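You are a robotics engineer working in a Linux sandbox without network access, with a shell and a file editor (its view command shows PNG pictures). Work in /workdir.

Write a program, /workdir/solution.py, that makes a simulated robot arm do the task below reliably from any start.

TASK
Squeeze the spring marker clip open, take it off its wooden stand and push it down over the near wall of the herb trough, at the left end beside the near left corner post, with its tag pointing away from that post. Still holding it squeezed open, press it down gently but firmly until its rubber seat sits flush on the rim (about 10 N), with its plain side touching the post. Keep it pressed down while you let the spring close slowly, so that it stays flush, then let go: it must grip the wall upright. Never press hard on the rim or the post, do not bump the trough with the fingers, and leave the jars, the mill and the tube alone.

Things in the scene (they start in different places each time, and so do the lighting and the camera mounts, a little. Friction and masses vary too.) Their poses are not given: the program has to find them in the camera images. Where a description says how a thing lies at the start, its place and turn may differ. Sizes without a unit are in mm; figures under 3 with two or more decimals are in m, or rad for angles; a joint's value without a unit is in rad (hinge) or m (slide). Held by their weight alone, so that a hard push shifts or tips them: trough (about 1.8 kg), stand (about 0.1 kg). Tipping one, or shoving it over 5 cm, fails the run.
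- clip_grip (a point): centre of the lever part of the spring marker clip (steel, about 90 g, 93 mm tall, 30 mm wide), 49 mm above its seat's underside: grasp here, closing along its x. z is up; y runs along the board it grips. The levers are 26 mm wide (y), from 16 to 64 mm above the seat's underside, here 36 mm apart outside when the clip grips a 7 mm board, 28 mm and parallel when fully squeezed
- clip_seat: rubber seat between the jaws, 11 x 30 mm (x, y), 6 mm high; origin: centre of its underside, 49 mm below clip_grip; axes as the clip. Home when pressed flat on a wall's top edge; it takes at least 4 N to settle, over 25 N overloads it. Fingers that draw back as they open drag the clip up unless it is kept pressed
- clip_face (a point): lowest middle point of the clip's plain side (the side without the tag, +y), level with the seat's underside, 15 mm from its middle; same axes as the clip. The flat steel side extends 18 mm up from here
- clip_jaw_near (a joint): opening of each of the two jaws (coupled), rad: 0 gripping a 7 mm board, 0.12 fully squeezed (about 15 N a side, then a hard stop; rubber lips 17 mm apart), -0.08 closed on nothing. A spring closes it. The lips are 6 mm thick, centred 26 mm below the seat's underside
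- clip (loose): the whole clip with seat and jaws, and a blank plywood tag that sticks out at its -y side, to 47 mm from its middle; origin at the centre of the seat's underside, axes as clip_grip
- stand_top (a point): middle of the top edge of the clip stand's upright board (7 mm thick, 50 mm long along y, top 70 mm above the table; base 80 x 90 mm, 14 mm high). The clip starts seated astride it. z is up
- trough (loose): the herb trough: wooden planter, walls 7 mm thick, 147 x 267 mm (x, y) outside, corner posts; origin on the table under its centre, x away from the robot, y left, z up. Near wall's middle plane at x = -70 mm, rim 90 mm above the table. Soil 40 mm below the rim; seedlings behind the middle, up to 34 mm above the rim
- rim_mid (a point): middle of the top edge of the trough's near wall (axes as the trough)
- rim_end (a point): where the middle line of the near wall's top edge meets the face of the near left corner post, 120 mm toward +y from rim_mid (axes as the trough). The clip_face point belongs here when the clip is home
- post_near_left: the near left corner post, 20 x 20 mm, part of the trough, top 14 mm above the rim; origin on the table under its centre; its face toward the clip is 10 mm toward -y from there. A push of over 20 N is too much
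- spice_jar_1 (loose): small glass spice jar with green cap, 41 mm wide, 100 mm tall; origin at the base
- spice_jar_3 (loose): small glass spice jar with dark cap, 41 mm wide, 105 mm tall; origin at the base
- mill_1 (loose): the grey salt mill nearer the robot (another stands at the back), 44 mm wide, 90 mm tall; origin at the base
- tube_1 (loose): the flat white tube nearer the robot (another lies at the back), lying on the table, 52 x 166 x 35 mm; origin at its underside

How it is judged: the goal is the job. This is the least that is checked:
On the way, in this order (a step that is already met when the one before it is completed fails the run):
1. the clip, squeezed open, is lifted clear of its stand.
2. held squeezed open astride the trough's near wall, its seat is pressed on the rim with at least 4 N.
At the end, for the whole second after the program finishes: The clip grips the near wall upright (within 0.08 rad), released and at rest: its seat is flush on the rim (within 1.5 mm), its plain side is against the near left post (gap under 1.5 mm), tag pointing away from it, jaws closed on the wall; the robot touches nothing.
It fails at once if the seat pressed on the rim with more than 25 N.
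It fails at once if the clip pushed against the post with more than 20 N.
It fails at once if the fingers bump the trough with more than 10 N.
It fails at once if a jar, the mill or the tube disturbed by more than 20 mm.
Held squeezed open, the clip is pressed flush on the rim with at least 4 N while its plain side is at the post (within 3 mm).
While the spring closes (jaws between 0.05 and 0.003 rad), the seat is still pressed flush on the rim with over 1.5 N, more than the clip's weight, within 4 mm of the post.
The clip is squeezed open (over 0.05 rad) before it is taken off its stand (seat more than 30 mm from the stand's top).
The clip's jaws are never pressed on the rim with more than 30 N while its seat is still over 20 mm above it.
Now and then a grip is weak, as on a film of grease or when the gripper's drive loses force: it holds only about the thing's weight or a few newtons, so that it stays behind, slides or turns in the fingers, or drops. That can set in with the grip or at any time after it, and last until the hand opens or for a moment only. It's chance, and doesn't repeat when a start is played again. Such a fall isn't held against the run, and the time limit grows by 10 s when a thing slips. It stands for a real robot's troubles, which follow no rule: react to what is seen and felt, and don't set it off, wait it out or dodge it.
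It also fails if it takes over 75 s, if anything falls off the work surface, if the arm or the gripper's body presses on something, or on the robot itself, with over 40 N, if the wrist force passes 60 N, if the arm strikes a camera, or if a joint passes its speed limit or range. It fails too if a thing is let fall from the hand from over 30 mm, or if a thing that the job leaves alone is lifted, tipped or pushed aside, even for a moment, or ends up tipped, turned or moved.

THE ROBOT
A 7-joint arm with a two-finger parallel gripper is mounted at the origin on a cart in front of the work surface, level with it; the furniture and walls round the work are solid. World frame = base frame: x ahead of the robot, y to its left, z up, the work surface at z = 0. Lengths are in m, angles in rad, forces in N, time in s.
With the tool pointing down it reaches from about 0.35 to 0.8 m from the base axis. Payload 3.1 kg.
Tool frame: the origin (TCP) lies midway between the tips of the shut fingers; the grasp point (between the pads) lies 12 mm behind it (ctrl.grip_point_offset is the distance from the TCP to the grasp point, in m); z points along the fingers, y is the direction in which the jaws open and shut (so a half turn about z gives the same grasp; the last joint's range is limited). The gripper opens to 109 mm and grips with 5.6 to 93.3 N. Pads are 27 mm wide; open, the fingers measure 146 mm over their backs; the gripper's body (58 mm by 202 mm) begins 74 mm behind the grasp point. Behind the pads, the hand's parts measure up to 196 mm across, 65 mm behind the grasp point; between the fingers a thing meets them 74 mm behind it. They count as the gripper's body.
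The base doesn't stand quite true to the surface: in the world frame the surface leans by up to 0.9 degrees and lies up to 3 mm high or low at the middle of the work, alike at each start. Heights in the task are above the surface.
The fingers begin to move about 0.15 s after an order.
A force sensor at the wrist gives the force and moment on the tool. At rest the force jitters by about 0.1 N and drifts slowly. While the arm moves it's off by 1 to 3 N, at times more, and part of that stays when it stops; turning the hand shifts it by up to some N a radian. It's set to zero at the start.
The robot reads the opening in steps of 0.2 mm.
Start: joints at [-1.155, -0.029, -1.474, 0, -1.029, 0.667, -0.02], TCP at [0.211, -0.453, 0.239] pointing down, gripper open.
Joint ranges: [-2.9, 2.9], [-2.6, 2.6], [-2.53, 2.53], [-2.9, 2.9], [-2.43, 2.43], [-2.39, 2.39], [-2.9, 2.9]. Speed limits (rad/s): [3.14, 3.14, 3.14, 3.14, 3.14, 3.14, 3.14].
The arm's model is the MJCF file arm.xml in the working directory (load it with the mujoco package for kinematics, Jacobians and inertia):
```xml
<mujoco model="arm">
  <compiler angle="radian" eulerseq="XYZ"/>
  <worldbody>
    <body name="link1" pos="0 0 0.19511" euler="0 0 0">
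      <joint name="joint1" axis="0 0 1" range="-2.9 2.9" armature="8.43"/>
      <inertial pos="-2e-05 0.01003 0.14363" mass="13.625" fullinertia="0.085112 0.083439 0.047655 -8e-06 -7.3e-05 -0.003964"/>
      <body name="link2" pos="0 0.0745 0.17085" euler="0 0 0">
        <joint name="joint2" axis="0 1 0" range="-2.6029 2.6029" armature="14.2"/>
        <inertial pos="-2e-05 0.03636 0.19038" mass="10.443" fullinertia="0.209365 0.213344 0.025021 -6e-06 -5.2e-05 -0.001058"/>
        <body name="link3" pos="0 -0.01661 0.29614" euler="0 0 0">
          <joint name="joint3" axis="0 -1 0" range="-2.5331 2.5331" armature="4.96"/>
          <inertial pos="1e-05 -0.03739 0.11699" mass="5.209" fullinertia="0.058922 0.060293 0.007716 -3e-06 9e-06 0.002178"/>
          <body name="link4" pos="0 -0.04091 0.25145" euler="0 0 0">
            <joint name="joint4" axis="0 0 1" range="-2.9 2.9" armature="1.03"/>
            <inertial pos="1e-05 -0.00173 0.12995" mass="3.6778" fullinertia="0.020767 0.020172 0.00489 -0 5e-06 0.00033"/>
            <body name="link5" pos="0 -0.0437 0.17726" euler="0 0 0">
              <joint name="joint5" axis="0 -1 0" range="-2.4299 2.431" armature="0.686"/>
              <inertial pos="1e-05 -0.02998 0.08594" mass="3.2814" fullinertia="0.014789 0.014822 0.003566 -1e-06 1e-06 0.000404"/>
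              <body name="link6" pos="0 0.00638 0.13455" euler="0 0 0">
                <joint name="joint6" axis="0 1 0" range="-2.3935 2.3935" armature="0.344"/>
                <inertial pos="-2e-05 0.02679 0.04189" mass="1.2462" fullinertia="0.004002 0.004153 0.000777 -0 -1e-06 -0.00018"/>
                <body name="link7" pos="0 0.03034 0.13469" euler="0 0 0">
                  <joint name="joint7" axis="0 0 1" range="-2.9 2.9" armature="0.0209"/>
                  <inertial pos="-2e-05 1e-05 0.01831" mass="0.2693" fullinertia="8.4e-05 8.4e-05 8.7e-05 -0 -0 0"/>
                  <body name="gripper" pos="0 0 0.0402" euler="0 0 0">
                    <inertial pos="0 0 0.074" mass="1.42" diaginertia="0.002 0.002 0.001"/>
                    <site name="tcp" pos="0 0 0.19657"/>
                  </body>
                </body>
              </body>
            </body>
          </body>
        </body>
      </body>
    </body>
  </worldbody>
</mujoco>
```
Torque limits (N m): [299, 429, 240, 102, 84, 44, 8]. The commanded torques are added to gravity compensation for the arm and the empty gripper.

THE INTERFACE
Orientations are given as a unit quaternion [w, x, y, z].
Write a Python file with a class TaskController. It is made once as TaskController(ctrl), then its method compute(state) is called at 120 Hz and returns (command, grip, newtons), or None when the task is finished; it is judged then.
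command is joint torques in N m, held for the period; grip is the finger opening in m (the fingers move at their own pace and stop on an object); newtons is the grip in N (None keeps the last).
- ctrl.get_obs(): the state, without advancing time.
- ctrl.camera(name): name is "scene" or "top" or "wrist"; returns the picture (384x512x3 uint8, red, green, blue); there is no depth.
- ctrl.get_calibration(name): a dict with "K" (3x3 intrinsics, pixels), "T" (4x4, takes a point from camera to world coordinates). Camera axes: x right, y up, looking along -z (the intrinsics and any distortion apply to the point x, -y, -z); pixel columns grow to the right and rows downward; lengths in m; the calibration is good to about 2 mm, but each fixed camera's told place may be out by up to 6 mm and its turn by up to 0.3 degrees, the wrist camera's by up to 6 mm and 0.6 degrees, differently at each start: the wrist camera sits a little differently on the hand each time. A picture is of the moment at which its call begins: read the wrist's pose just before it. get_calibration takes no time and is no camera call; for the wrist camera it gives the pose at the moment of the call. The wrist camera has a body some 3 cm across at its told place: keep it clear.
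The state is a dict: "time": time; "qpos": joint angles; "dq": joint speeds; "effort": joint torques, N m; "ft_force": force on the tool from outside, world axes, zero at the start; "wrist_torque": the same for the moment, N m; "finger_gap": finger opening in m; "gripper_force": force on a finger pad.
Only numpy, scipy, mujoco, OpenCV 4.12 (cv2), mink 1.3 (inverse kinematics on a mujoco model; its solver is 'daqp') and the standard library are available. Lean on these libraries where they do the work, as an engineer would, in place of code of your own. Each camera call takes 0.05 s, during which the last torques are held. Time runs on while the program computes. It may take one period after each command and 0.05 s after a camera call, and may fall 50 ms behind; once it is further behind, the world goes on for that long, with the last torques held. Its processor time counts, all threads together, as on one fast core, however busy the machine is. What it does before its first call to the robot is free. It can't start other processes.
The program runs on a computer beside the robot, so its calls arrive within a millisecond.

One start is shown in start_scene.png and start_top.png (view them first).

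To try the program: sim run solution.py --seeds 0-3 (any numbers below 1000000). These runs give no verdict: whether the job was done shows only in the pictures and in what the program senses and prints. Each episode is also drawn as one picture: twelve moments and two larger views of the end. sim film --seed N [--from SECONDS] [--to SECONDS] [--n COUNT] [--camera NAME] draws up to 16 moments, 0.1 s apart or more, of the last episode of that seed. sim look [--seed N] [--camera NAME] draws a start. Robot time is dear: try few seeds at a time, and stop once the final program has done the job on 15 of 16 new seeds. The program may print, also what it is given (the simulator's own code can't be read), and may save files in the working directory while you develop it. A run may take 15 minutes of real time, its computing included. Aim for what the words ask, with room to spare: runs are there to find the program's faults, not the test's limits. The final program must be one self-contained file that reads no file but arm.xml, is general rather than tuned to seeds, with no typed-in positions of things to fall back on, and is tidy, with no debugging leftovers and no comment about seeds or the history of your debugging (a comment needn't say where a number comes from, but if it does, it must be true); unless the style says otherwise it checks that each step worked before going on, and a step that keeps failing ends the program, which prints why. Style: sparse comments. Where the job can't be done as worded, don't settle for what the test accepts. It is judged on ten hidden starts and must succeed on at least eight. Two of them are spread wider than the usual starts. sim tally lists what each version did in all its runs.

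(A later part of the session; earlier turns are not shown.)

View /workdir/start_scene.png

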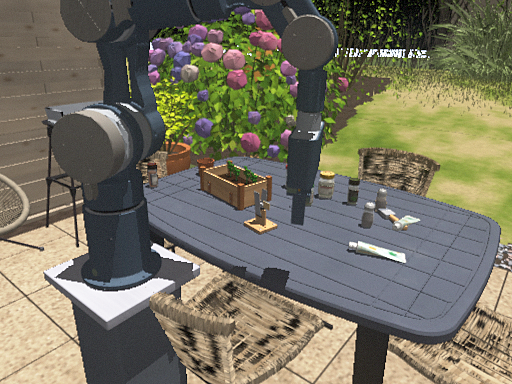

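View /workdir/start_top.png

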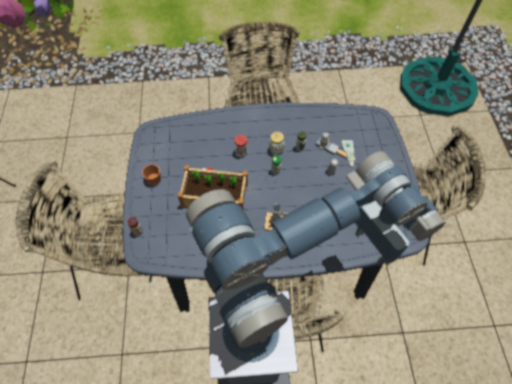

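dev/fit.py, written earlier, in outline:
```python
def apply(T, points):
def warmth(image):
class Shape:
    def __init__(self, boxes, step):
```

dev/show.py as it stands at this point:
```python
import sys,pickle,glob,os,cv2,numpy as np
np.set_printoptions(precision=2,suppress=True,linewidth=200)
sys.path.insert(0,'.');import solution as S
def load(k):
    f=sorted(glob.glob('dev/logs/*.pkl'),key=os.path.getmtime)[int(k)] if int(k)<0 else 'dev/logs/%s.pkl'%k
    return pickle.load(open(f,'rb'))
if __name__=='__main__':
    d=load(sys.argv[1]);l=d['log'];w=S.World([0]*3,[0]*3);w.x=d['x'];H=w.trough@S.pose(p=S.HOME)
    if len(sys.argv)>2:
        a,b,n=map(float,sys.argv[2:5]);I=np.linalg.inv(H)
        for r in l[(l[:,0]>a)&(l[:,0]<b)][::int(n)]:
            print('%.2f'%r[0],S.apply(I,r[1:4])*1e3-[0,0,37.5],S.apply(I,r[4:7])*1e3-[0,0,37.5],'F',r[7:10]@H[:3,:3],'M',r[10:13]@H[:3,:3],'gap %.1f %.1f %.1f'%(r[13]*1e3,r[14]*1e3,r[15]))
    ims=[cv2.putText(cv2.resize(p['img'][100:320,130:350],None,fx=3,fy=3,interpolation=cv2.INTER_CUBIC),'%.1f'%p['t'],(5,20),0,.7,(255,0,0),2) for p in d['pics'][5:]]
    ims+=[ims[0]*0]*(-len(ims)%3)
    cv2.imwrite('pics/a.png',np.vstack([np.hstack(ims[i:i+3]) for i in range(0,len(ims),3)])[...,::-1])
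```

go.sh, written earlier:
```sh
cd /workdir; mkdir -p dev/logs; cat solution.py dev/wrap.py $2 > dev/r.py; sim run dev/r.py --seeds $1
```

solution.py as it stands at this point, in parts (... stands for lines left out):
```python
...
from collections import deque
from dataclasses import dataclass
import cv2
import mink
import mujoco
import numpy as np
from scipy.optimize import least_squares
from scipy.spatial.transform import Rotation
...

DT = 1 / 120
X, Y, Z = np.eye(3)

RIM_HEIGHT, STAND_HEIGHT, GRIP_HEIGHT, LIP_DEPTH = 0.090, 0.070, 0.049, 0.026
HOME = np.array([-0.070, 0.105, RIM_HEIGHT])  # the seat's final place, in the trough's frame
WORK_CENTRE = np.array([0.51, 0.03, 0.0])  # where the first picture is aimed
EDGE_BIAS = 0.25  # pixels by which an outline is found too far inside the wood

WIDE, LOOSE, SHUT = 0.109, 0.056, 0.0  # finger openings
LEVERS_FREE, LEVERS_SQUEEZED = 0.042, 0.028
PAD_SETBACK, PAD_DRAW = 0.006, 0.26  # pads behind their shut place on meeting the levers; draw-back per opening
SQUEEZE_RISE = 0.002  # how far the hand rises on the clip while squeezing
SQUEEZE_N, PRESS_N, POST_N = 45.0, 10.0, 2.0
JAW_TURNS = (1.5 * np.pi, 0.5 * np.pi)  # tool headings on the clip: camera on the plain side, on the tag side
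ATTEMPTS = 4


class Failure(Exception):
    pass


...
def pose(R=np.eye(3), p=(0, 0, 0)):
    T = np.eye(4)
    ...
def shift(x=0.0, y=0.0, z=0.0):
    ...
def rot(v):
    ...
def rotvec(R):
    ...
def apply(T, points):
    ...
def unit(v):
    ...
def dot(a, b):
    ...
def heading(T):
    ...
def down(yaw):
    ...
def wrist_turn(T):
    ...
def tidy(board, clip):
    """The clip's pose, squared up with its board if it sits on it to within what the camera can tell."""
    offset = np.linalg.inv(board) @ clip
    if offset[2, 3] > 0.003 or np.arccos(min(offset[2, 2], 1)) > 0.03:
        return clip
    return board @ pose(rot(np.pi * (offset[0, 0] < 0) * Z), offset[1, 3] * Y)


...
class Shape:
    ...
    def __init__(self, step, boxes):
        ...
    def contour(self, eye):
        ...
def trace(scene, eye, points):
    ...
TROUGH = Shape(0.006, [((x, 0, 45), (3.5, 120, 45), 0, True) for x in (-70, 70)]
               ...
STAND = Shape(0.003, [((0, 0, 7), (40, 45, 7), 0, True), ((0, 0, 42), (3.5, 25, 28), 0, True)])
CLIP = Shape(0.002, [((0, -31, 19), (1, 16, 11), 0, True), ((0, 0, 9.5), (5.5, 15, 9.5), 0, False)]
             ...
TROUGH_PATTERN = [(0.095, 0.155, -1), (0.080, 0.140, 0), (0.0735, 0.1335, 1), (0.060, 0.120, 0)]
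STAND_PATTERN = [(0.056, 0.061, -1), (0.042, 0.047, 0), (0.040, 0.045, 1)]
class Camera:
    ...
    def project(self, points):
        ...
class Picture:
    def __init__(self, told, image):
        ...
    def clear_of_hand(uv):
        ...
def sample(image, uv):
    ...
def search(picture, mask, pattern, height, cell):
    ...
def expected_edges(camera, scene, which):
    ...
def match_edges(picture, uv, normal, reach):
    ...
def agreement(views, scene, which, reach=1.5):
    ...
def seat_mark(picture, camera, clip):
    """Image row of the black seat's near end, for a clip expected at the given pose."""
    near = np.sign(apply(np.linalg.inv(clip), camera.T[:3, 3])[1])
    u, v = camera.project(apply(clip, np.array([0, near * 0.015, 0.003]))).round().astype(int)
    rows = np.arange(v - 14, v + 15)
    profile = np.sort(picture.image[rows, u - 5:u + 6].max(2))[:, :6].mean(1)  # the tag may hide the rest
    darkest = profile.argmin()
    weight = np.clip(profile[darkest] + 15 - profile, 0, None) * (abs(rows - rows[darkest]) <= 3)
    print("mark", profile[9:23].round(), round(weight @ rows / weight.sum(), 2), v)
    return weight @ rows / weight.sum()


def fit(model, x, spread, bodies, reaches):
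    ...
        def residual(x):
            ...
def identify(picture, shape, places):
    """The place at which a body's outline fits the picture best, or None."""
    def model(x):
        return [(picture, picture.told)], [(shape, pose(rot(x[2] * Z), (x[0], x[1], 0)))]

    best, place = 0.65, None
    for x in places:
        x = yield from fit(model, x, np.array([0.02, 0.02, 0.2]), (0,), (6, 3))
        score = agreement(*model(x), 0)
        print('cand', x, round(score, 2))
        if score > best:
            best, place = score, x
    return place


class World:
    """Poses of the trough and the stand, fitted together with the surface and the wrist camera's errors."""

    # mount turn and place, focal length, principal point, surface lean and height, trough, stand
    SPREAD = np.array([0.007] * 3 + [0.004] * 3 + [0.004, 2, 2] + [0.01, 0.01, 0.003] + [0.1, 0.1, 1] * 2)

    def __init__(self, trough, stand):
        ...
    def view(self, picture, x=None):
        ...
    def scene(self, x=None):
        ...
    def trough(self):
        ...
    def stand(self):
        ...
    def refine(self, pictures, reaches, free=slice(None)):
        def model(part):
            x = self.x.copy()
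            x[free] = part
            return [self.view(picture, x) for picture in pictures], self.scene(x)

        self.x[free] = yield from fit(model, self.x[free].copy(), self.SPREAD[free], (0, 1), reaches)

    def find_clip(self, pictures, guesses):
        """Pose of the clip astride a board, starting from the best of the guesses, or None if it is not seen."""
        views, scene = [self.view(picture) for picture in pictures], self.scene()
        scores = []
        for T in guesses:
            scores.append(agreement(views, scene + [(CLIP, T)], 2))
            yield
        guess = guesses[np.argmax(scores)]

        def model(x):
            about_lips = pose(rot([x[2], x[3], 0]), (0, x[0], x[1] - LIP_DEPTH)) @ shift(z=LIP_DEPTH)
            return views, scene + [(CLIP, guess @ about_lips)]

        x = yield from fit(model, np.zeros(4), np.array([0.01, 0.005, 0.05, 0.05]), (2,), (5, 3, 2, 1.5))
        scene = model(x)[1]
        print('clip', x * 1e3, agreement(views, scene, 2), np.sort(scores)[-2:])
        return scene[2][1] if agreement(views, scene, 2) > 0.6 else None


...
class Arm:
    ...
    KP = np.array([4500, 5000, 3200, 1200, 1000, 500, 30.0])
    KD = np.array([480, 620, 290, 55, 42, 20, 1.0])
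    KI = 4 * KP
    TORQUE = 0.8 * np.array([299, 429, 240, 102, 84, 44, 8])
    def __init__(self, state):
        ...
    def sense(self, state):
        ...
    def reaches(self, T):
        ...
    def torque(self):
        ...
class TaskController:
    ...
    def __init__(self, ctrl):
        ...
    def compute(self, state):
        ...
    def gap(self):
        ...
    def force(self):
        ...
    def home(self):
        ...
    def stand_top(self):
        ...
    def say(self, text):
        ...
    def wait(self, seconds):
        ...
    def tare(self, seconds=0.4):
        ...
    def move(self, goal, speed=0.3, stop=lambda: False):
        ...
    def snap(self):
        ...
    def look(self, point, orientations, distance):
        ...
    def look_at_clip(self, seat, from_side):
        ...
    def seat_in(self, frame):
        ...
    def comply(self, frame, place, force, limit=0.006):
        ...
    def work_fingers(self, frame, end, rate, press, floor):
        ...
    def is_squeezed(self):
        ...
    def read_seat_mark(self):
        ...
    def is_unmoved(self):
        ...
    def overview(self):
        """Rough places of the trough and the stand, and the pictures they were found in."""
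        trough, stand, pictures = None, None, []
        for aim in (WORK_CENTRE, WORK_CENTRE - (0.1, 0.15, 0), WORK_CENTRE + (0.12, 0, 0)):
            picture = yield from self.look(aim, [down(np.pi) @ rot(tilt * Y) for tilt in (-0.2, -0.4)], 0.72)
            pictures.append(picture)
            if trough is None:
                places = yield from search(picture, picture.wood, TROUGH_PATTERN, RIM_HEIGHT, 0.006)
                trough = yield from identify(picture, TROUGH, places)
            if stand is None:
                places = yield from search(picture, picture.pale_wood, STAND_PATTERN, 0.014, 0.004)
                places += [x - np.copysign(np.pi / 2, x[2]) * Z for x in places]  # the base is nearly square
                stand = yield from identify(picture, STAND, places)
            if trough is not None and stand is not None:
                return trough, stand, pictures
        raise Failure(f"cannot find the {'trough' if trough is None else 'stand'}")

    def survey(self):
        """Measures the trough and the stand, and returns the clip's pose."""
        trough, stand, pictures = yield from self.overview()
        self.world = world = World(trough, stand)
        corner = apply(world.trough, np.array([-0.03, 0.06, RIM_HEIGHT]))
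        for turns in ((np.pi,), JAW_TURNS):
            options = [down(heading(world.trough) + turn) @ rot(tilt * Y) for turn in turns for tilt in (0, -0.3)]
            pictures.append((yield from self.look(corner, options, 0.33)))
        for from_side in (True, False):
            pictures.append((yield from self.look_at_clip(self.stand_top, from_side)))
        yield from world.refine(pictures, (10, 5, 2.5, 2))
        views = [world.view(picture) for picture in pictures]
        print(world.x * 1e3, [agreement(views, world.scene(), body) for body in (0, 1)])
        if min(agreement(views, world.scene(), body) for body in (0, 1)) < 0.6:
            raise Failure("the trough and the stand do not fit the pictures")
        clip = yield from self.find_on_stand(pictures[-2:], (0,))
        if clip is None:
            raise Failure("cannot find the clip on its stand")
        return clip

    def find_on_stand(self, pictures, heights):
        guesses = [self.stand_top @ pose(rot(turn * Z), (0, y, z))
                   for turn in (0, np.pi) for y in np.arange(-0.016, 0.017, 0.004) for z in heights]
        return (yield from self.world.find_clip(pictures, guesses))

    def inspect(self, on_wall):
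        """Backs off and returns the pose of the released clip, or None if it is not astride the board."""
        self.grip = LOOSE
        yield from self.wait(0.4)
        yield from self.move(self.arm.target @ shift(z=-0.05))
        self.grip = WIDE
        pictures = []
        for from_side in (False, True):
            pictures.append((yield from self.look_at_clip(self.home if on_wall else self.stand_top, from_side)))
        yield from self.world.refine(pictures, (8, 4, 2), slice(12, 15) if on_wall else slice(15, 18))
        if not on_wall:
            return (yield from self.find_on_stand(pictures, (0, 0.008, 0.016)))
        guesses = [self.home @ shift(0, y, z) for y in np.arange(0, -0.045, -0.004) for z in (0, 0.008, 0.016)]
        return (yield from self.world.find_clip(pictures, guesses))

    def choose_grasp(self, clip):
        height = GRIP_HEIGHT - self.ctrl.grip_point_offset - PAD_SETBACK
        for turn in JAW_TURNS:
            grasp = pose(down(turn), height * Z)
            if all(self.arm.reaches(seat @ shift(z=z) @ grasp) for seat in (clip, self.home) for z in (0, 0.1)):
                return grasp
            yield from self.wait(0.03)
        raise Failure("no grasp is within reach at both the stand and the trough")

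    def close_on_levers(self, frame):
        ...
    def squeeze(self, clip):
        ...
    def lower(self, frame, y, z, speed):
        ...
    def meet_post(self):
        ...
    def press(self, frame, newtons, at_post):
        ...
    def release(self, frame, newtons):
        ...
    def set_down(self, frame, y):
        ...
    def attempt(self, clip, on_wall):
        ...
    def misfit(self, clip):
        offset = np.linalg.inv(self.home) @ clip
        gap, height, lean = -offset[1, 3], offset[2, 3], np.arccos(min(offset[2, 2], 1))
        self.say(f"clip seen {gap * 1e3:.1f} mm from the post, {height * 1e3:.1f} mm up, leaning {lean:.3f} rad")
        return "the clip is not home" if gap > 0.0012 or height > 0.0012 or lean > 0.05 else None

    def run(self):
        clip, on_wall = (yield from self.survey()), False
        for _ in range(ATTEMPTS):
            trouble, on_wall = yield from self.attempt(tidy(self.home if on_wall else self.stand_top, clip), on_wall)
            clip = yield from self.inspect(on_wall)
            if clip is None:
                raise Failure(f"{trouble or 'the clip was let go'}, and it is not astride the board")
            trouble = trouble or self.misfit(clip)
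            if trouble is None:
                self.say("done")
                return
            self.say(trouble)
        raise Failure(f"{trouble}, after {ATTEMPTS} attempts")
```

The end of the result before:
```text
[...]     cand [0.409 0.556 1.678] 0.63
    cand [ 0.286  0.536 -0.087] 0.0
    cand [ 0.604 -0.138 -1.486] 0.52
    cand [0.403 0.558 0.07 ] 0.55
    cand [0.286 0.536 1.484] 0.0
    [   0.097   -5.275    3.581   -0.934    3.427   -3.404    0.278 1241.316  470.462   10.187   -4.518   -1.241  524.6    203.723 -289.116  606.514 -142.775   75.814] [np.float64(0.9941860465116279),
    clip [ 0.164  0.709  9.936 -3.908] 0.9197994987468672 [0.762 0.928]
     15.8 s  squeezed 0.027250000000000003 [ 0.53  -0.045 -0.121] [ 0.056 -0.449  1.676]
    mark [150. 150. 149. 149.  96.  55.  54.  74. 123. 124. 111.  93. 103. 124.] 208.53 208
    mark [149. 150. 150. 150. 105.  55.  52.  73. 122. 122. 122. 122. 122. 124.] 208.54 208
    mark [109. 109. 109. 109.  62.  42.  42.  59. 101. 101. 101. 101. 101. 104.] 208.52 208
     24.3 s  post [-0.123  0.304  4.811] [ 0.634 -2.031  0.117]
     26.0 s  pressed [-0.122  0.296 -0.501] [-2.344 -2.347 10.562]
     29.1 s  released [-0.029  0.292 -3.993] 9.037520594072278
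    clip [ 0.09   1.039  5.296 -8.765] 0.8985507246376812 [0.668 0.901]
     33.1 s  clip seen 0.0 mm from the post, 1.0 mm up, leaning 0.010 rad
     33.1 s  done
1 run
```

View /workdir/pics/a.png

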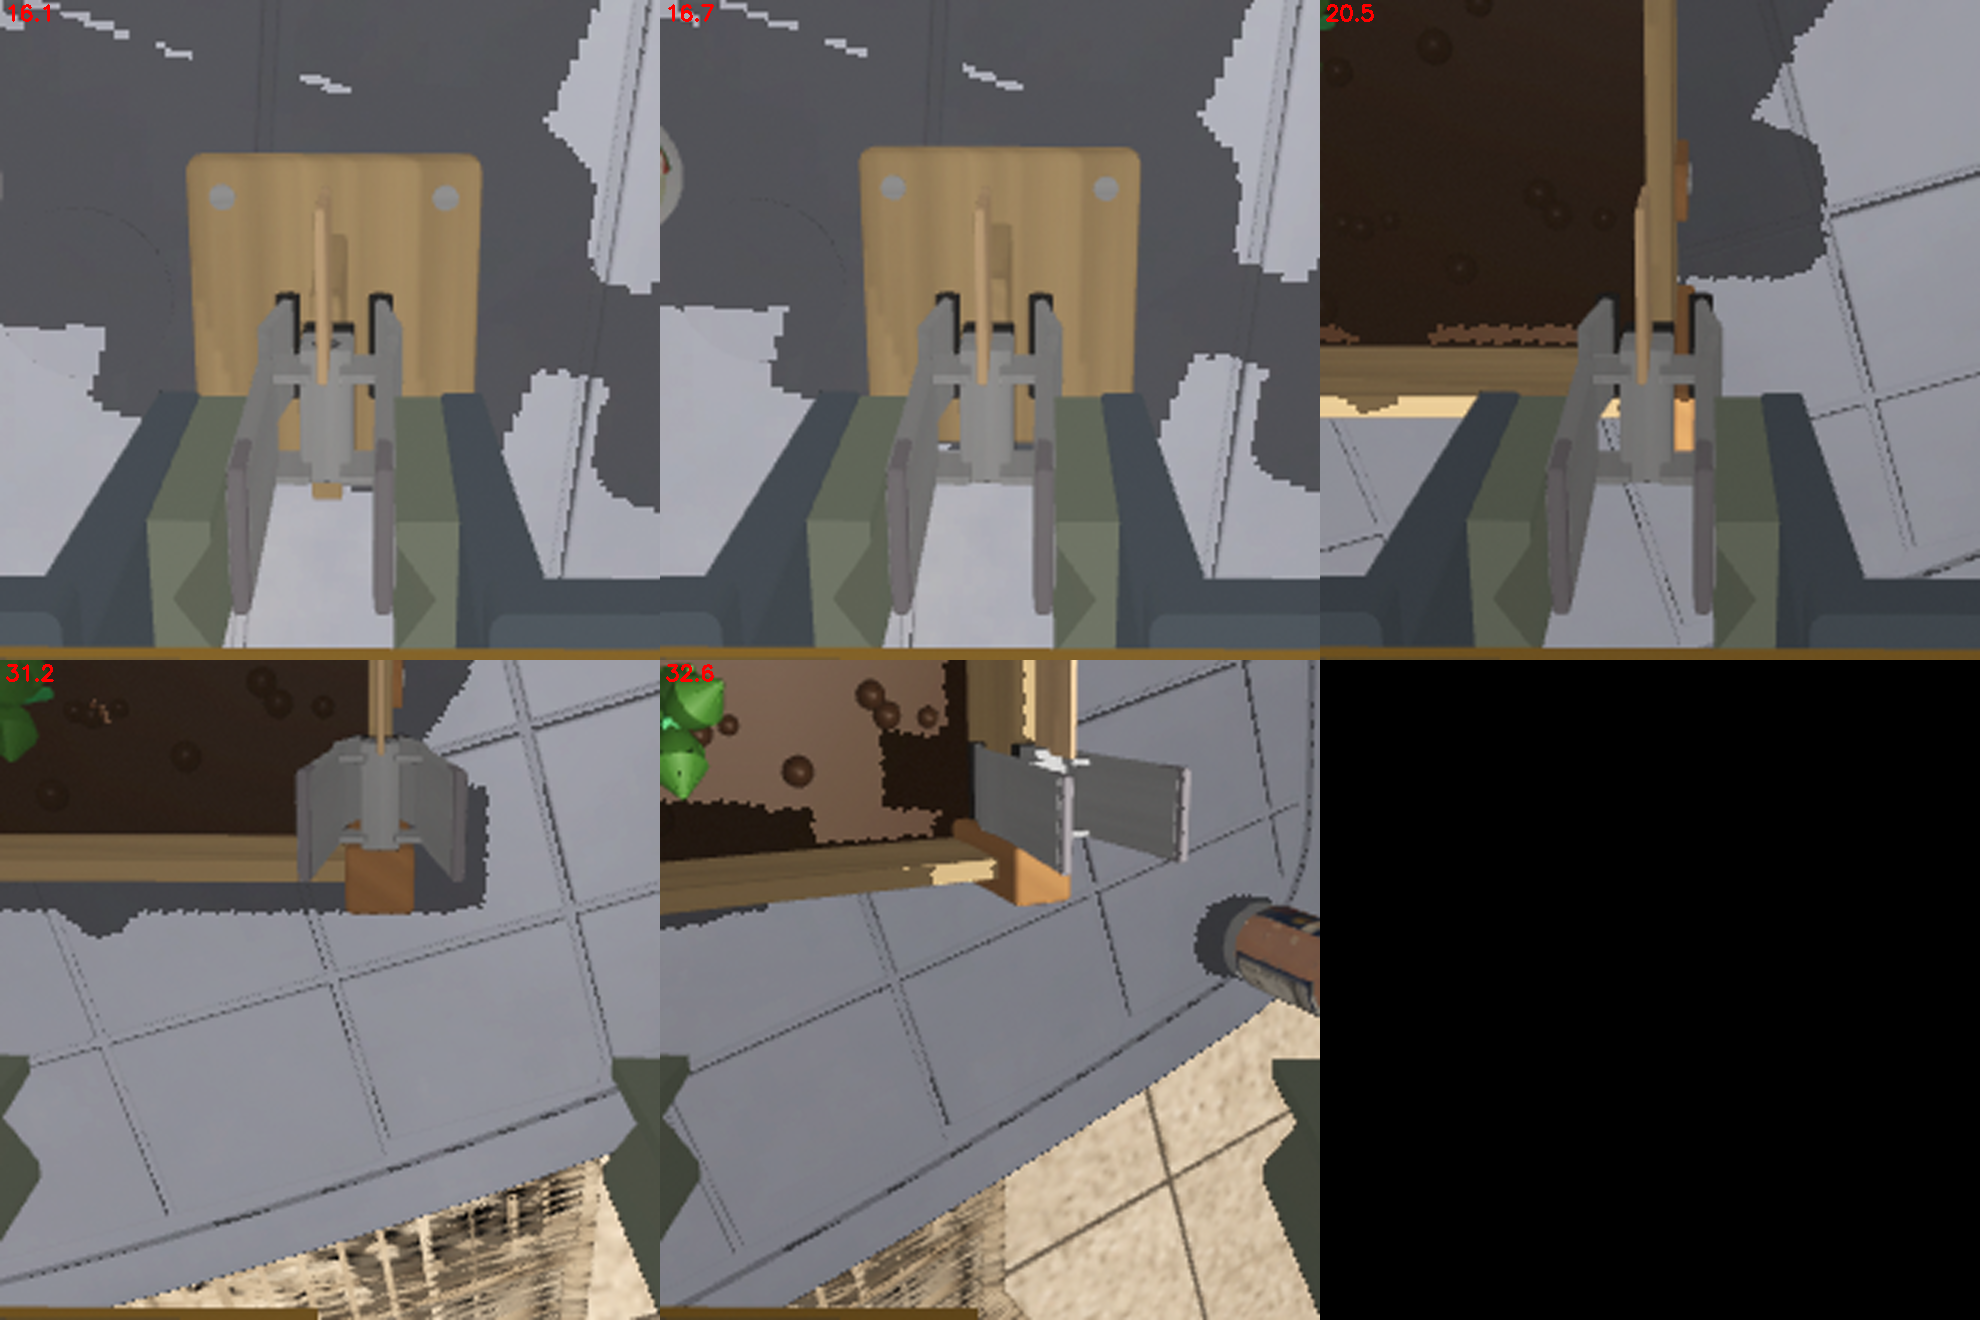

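```bash
cd /workdir; python - <<'E'
s=open('solution.py').read()
def rep(a,b):
    global s
    assert s.count(a)==1,(a,s.count(a)); s=s.replace(a,b)
def cut(a,b,new):
    global s
    i=s.index(a);j=s.index(b,i);s=s[:i]+new+s[j:]
rep("        print('cand', x, round(score, 2))\n","")
rep("(0,), (6, 3))","(0,), (10, 5, 3))")
rep("offset[2, 3] > 0.003 or","offset[2, 3] > HEIGHT_DOUBT or")
rep("height > 0.0012 or","height > HEIGHT_DOUBT or")
rep("EDGE_BIAS = 0.25","HEIGHT_DOUBT = 0.004  # the camera cannot tell the clip's height better; the press is what shows it flush\nEDGE_BIAS = 0.25")
rep("ATTEMPTS = 4","ATTEMPTS, LAST_START = 4, 58.0")
cut("    def find_clip","# ----",'''    def find_clip(self, pictures, board, ys, zs, turns):
        """Pose of the clip astride a board, searched from the given places along and above it, or None."""
        views, scene = [self.view(picture) for picture in pictures], self.scene()
        best, clip = 0.6, None
        for turn in turns:
            guesses, scores = [board @ pose(rot(turn * Z), (0, y, z)) for y in ys for z in zs], []
            for T in guesses:
                scores.append(agreement(views, scene + [(CLIP, T)], 2))
                yield
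            guess = guesses[np.argmax(scores)]

            def model(x):
                about_lips = pose(rot([x[2], x[3], 0]), (0, x[0], x[1] - LIP_DEPTH)) @ shift(z=LIP_DEPTH)
                return views, scene + [(CLIP, guess @ about_lips)]

            x = yield from fit(model, np.zeros(4), np.array([0.01, 0.005, 0.05, 0.05]), (2,), (5, 3, 2, 1.5))
            score = agreement(*model(x), 2)
            print('clip', turn, x * 1e3, score)
            if score > best:
                best, clip = score, model(x)[1][2][1]
        return clip


''')
cut("        guesses = [self.stand_top @ pose","    def inspect",'''        ys = np.arange(-0.016, 0.017, 0.004)
        return (yield from self.world.find_clip(pictures, self.stand_top, ys, heights, (0, np.pi)))

''')
cut("        guesses = [self.home @","    def choose_grasp",'''        ys = np.arange(0, -0.045, -0.004)
        return (yield from self.world.find_clip(pictures, self.home, ys, (0, 0.008, 0.016), (0,)))

''')
rep("""                places += [x - np.copysign(np.pi / 2, x[2]) * Z for x in places]  # the base is nearly square
                stand = yield from identify(picture, STAND, places)
""","""                stand = yield from identify(picture, STAND, with_quarter_turns(places))
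""")
rep("class World:",'''def with_quarter_turns(places):
    """The stand's base is nearly square, so each place is also tried turned by a right angle."""
    return places + [x - np.copysign(np.pi / 2, x[2]) * Z for x in places]


class World:''')
rep("""        yield from world.refine(pictures, (10, 5, 2.5, 2))
""","""        stand = yield from identify(pictures[-1], STAND, with_quarter_turns([stand]))
        if stand is None:
            raise Failure("the stand is not where it seemed to be")
        self.world = world = World(trough, stand)
        yield from world.refine(pictures, (10, 5, 2.5, 2))
""")
rep("""            self.say(trouble)
        raise Failure(f"{trouble}, after {ATTEMPTS} attempts")""","""            self.say(trouble)
            if self.state["time"] > LAST_START:
                break
        raise Failure(f"{trouble}, and no attempts or time are left")""")
rep('print("mark", profile[9:23].round(), round','print("mark", round')
open('solution.py','w').write(s)
E
for n in a:12.0:99 b:19.0:99 c:19.0:0.25 d:25.8:99; do IFS=: read k t dur <<< "$n"; cat > dev/f$k.py <<E
_TC2 = TaskController
class TaskController(_TC2):
    over = False
    def compute(s, st):
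        r = _TC2.compute(s, st)
        if r and not s.over and $t < st['time'] < $t + $dur:
            if s.seat_mark is not None and r[1] > st['finger_gap'] + 0.004 and st['gripper_force'] < 0.5: s.over = True
            r = (r[0], r[1], 5.6)
        return r
E
done
sh dev/go.sh 1 dev/fa.py 2>&1 | cut -c1-170;  sh dev/go.sh 20 dev/fb.py 2>&1 | cut -c1-170; python dev/show.py -1 18 30 24 | cut -c1-150
```

View /workdir/pics/a.png

```text
seed 1: ran (44.71 s, 0.17 s of it while the program computed)
  peaks (forces smoothed over 0.04 s; joint_speed as a share of its limit): {'wrist_N': 10.23, 'joint_speed': 0.69}
  printed:
    dev/logs/2171682.pkl
    [   0.084   -5.387   -5.226    4.713    2.143   -1.601    0.057 1521.891  833.262   11.296   -4.776   -2.089  505.308  208.336  360.977  387.167 -237.431  -92.299] [n
    clip 0 [ 1.774  2.243  6.266 -6.411] 0.8066298342541437
    clip 3.141592653589793 [-1.609  5.315 -0.694  4.008] 0.6501650165016502
     16.3 s  squeezed 0.038586 [-0.028  0.188 -2.132] [-0.589 -0.098  0.534]
    mark 207.61 207
     17.6 s  released [ 0.383  0.02  -1.888] inf
    clip 0 [ 1.331  0.232 -0.905 -8.794] 0.7964376590330788
    clip 3.141592653589793 [-1.196 -7.149 -8.659  7.13 ] 0.6059701492537314
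     21.8 s  the levers did not squeeze shut
     26.2 s  squeezed 0.027250000000000003 [ 0.28  -0.011 -0.081] [ 0.103 -0.202  0.644]
    mark 206.06 207
    mark 206.07 207
    mark 206.11 207
     34.6 s  post [ 0.022 -0.107  4.844] [ 0.087 -2.082  0.412]
     36.2 s  pressed [ 0.029 -0.11  -0.33 ] [-1.764 -2.171 10.269]
     39.4 s  released [-0.442  0.117 -4.515] 9.081384220728292
    clip 0 [ 0.326  1.71  -4.635 -4.535] 0.8898678414096917
     43.4 s  clip seen -0.4 mm from the post, 1.7 mm up, leaning 0.006 rad
     43.4 s  done
seed 1 drawn, picture: /workdir/pics/film_25_1.png
1 run
seed 20: ran (54.29 s, 0.12 s of it while the program computed)
  peaks (forces smoothed over 0.04 s; joint_speed as a share of its limit): {'wrist_N': 10.0, 'joint_speed': 0.69}
  printed:
    dev/logs/2172442.pkl
    [   5.818   -5.574   -4.088   -0.113   -1.368   -1.562    2.297  892.356  604.271   14.789   -9.614   -1.096  535.866  129.593   41.784  536.978 -243.727  485.287] [n
    clip 0 [ -1.327   1.556 -10.448   0.24 ] 0.9205955334987593
    clip 3.141592653589793 [1.327 1.898 9.77  0.908] 0.8210526315789474
     16.0 s  squeezed 0.027250000000000003 [ 0.16  -0.216 -0.045] [0.851 0.075 2.186]
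    mark 203.06 204
    mark 203.08 202
    mark 195.19 203
     29.9 s  pressed [  0.061 -25.04   -3.022] [-0.79  -0.084  5.474]
     33.0 s  released [ -0.383 -25.159  -6.661] 3.947307526291041
    clip 0 [-0.472 -1.469 -7.573 -1.775] 0.9147540983606557
     37.0 s  the clip slipped on the way
     41.3 s  squeezed 0.027250000000000003 [ 0.023  0.201 -0.027] [ 0.863 -0.591  1.116]
    mark 203.0 203
     44.1 s  post [-0.01   0.202  5.967] [ 0.375 -2.055  0.29 ]
     45.8 s  pressed [ 0.026  0.164 -0.215] [-1.486 -2.63  10.646]
     49.0 s  released [-0.056  0.404 -3.867] 8.89720830630529
    clip 0 [-0.103 -1.757 -6.027 -4.976] 0.9100719424460432
     53.0 s  clip seen -0.1 mm from the post, -1.8 mm up, leaning 0.008 rad
     53.0 s  done
seed 20 drawn, picture: /workdir/pics/film_26_20.png
1 run
18.01 [  54.87 -478.54   81.18] [  55.03 -477.86   81.  ] F [ 0.09 -0.59 -1.33] M [-0.09  0.03  0.06] gap 27.3 0.0 45.0
18.21 [  53.25 -465.08   81.88] [  53.38 -463.63   81.  ] F [-0.15 -1.14 -0.6 ] M [-0.14  0.01  0.07] gap 27.3 0.0 45.0
18.41 [  49.44 -427.85   81.68] [  49.01 -425.82   81.  ] F [ 0.06 -1.43 -1.2 ] M [-0.13  0.    0.08] gap 27.3 0.0 45.0
18.61 [  42.37 -366.76   81.28] [  41.85 -363.93   81.  ] F [ 0.86  0.3  -1.16] M [-0.11  0.01  0.06] gap 27.3 0.0 45.0
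18.81 [  33.09 -288.21   80.94] [  32.69 -284.7    81.  ] F [-0.43 -0.86 -1.2 ] M [-0.05  0.02  0.06] gap 27.3 0.0 45.0
19.01 [  23.17 -202.86   80.79] [  22.8  -199.21   81.  ] F [ 0.46 -0.39 -0.56] M [-0.01  0.03  0.07] gap 27.3 0.0 45.0
19.21 [  13.54 -123.28   80.53] [  13.64 -119.98   81.  ] F [ 0.48  0.49 -1.29] M [ 0.07 -0.01  0.08] gap 45.6 0.0 5.6
19.41 [  6.45 -60.47  81.12] [  6.49 -58.09  81.  ] F [-0.7   0.79  0.32] M [0.09 0.05 0.07] gap 45.6 0.0 5.6
19.61 [  2.09 -21.47  81.22] [  2.11 -20.28  81.  ] F [-0.51  0.91 -0.85] M [0.12 0.05 0.07] gap 45.6 0.0 5.6
19.81 [ 0.44 -6.24 81.13] [ 0.47 -6.05 81.  ] F [-0.74  0.74 -0.64] M [0.03 0.03 0.06] gap 45.6 0.0 5.6
20.01 [ 0.29 -4.75 81.01] [ 0.33 -4.89 80.47] F [-0.79 -0.22 -0.31] M [-0.04  0.04  0.06] gap 45.6 0.0 5.6
20.21 [-0.33 -5.03 65.78] [ 0.33 -4.89 65.09] F [-0.7   0.07 -1.  ] M [-0.05  0.07  0.06] gap 45.6 0.0 5.6
20.41 [ 0.53 -4.73 51.81] [ 0.33 -4.89 51.23] F [-0.91 -0.16 -1.65] M [-0.03  0.04  0.06] gap 45.6 0.0 5.6
20.61 [ 0.29 -4.88 51.12] [ 0.33 -4.89 51.  ] F [-0.97 -0.36 -0.98] M [-0.04  0.06  0.05] gap 45.6 0.0 5.6
20.86 [ 0.22 -5.26 50.66] [ 0.33 -6.38 51.  ] F [-1.34  1.9  -0.35] M [0.17 0.06 0.07] gap 45.6 0.0 5.6
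21.06 [  0.56 -21.16  50.32] [  0.29 -21.63  51.  ] F [-0.59 -1.   -0.47] M [-0.14  0.02  0.05] gap 45.6 0.0 5.6
21.26 [  0.25 -24.66  50.49] [  0.29 -24.89  51.  ] F [-0.54  0.36 -1.  ] M [0.   0.05 0.05] gap 45.6 0.0 5.6
21.46 [  0.55 -25.13  50.97] [  0.29 -24.89  51.  ] F [-0.76  0.16 -0.95] M [-0.02  0.01  0.06] gap 45.6 0.0 5.6
21.66 [  0.41 -25.03  51.01] [  0.29 -24.89  51.  ] F [ 0.02 -0.1  -0.04] M [-0.01  0.02  0.06] gap 45.6 0.0 5.6
21.86 [  0.33 -25.03  50.94] [  0.29 -24.89  50.78] F [0.06 0.01 0.22] M [-0.02  0.03  0.05] gap 45.6 0.0 5.6
22.06 [  0.   -25.07  50.24] [  0.29 -24.89  49.95] F [ 0.12 -0.1   0.37] M [-0.02  0.03  0.06] gap 45.6 0.0 5.6
22.26 [ -0.03 -25.05  49.03] [  0.29 -24.89  48.27] F [ 0.06 -0.17  0.28] M [-0.02  0.03  0.05] gap 45.6 0.0 5.6
22.46 [  0.24 -25.03  46.08] [  0.29 -24.89  45.61] F [ 0.35 -0.2   0.32] M [-0.04  0.04  0.06] gap 45.6 0.0 5.6
22.66 [  0.29 -25.04  42.27] [  0.29 -24.89  42.01] F [ 0.43 -0.09  0.39] M [-0.01  0.03  0.04] gap 45.6 0.0 5.6
22.86 [  0.28 -25.09  37.73] [  0.29 -24.89  37.56] F [ 0.38 -0.36  0.27] M [-0.02  0.02  0.07] gap 45.6 0.0 5.6
23.06 [  0.39 -25.11  32.69] [  0.29 -24.89  32.46] F [ 0.57 -0.24  0.01] M [-0.01  0.03  0.05] gap 45.6 0.0 5.6
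23.26 [  0.25 -25.11  27.11] [  0.29 -24.89  26.96] F [ 0.63 -0.32  0.34] M [-0.05  0.03  0.06] gap 45.6 0.0 5.6
23.46 [  0.3  -24.93  21.57] [  0.29 -24.89  21.34] F [ 0.04 -0.18  0.29] M [-0.01  0.04  0.06] gap 45.6 0.0 5.6
23.66 [  0.94 -24.43  19.17] [  0.38 -24.76  18.75] F [ 0.7  -0.09  1.76] M [ 0.02 -0.01  0.06] gap 45.6 53.6 5.6
23.86 [  0.31 -24.69  18.48] [  0.38 -24.76  18.75] F [ 0.29 -0.37  0.73] M [-0.05  0.02  0.06] gap 53.0 53.6 0.0
24.06 [  0.4  -24.67  18.57] [  0.38 -24.76  18.75] F [ 0.3 -0.2  0.8] M [-0.05  0.03  0.07] gap 53.6 53.6 0.0
24.26 [  0.42 -24.64  18.58] [  0.39 -24.76  18.75] F [-0.06  0.    0.04] M [-0.02  0.04  0.07] gap 53.6 52.5 0.0
24.46 [  0.44 -24.64  18.61] [  0.42 -24.76  18.75] F [ 0.07 -0.06 -0.08] M [-0.03  0.02  0.05] gap 52.5 50.1 0.0
24.66 [  0.42 -24.64  18.58] [  0.46 -24.76  18.75] F [0.08 0.07 0.05] M [-0.03  0.02  0.06] gap 50.1 47.7 0.0
24.86 [  0.39 -24.67  18.51] [  0.5  -24.76  18.75] F [0.01 0.07 0.12] M [-0.03  0.03  0.06] gap 47.7 45.3 0.0
25.06 [  0.49 -24.62  18.55] [  0.53 -24.76  18.74] F [-0.09  0.08  0.41] M [-0.03 -0.    0.04] gap 45.3 42.9 6.1
25.26 [  1.08 -24.51  18.89] [  0.26 -24.76  19.03] F [1.05 0.09 3.1 ] M [-0.05 -0.27  0.07] gap 43.2 40.5 7.5
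25.46 [  1.55 -24.4   19.35] [ -0.51 -24.76  19.73] F [ 2.14 -0.35  2.98] M [-0.11 -0.61  0.06] gap 40.8 38.1 8.6
25.66 [ -0.22 -24.76  18.7 ] [ -0.5  -24.76  19.76] F [ 0.06  0.03 -1.19] M [-0.04  0.01  0.06] gap 38.4 35.7 7.5
25.86 [ -0.31 -24.72  18.6 ] [  0.03 -24.76  19.5 ] F [ 0.04  0.15 -0.85] M [-0.    0.01  0.06] gap 36.0 33.3 8.1
26.06 [ -0.26 -24.69  18.15] [  0.7  -24.76  19.25] F [ 0.02 -0.08 -0.74] M [-0.03  0.02  0.06] gap 33.6 30.9 8.8
26.26 [  0.12 -24.58  17.9 ] [  1.13 -24.77  19.  ] F [-0.21 -0.21 -0.64] M [-0.03  0.03  0.06] gap 31.2 28.5 10.8
26.46 [  0.36 -24.51  17.66] [  1.36 -24.77  18.78] F [ 0.21  0.02 -0.62] M [-0.04  0.01  0.06] gap 28.8 26.1 13.0
26.66 [  0.43 -24.48  17.35] [  1.48 -24.77  18.27] F [ 0.22  0.15 -0.42] M [-0.01  0.03  0.06] gap 27.3 23.7 45.0
26.86 [  0.62 -24.4   17.31] [  1.5  -24.77  18.03] F [ 0.18 -0.01 -0.54] M [-0.03  0.02  0.06] gap 27.3 0.0 45.0
27.06 [  1.2  -24.62  17.63] [  1.5  -24.77  18.03] F [-0.    0.29 -0.65] M [-0.01  0.02  0.07] gap 27.3 0.0 45.0
27.26 [  1.51 -24.7   17.81] [  1.48 -24.77  17.83] F [ 0.03 -0.04 -0.01] M [-0.03  0.02  0.05] gap 27.3 0.0 45.0
27.46 [  1.7  -24.69  16.84] [  1.36 -24.78  15.82] F [0.02 0.   0.48] M [-0.03  0.03  0.07] gap 27.3 0.0 45.0
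27.66 [  1.29 -24.88  12.07] [  1.1  -24.81  11.46] F [-0.25  0.35 -0.12] M [-0.04  0.03  0.04] gap 27.3 0.0 45.0
27.86 [  0.84 -25.1    6.23] [  0.76 -24.84   5.92] F [ 0.04  0.33 -0.01] M [-0.03  0.03  0.06] gap 27.3 0.0 45.0
28.06 [  0.57 -25.25   1.26] [  0.47 -24.87   1.1 ] F [ 0.12  0.22 -0.11] M [-0.04  0.02  0.05] gap 27.3 0.0 45.0
28.26 [  0.45 -25.15  -1.42] [  0.31 -24.89  -1.53] F [0.61 0.12 0.05] M [-0.01  0.03  0.05] gap 27.3 0.0 45.0
28.46 [  0.41 -24.97  -1.96] [  0.28 -24.89  -2.05] F [0.54 0.12 0.27] M [-0.04  0.02  0.07] gap 27.3 0.0 45.0
28.66 [  0.21 -24.98  -3.29] [  0.32 -24.89  -3.2 ] F [ 0.16  0.25 -0.04] M [-0.03  0.03  0.04] gap 27.3 0.0 45.0
28.86 [  0.27 -24.93  -4.39] [  0.32 -24.92  -4.37] F [ 0.1   0.46 -0.07] M [-0.01  0.03  0.05] gap 27.3 0.0 45.0
29.06 [  0.29 -24.95  -5.55] [  0.32 -24.93  -5.56] F [-0.12  0.41  0.01] M [-0.02  0.04  0.05] gap 27.3 0.0 45.0
29.26 [  0.25 -24.95  -6.77] [  0.33 -24.94  -6.75] F [-0.04  0.22 -0.26] M [-0.03  0.03  0.04] gap 27.3 0.0 45.0
29.46 [  0.36 -24.94  -7.01] [  0.31 -24.96  -7.34] F [-0.9  -0.09  4.64] M [-0.1   0.2   0.04] gap 27.3 0.0 45.0
29.66 [  0.34 -24.93  -7.02] [  0.27 -24.98  -7.4 ] F [-0.77 -0.14  4.98] M [-0.1   0.21  0.04] gap 27.3 0.0 45.0
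29.86 [  0.31 -24.93  -7.04] [  0.23 -25.    -7.32] F [-0.71 -0.2   5.61] M [-0.11  0.19  0.06] gap 27.3 0.0 45.0
```

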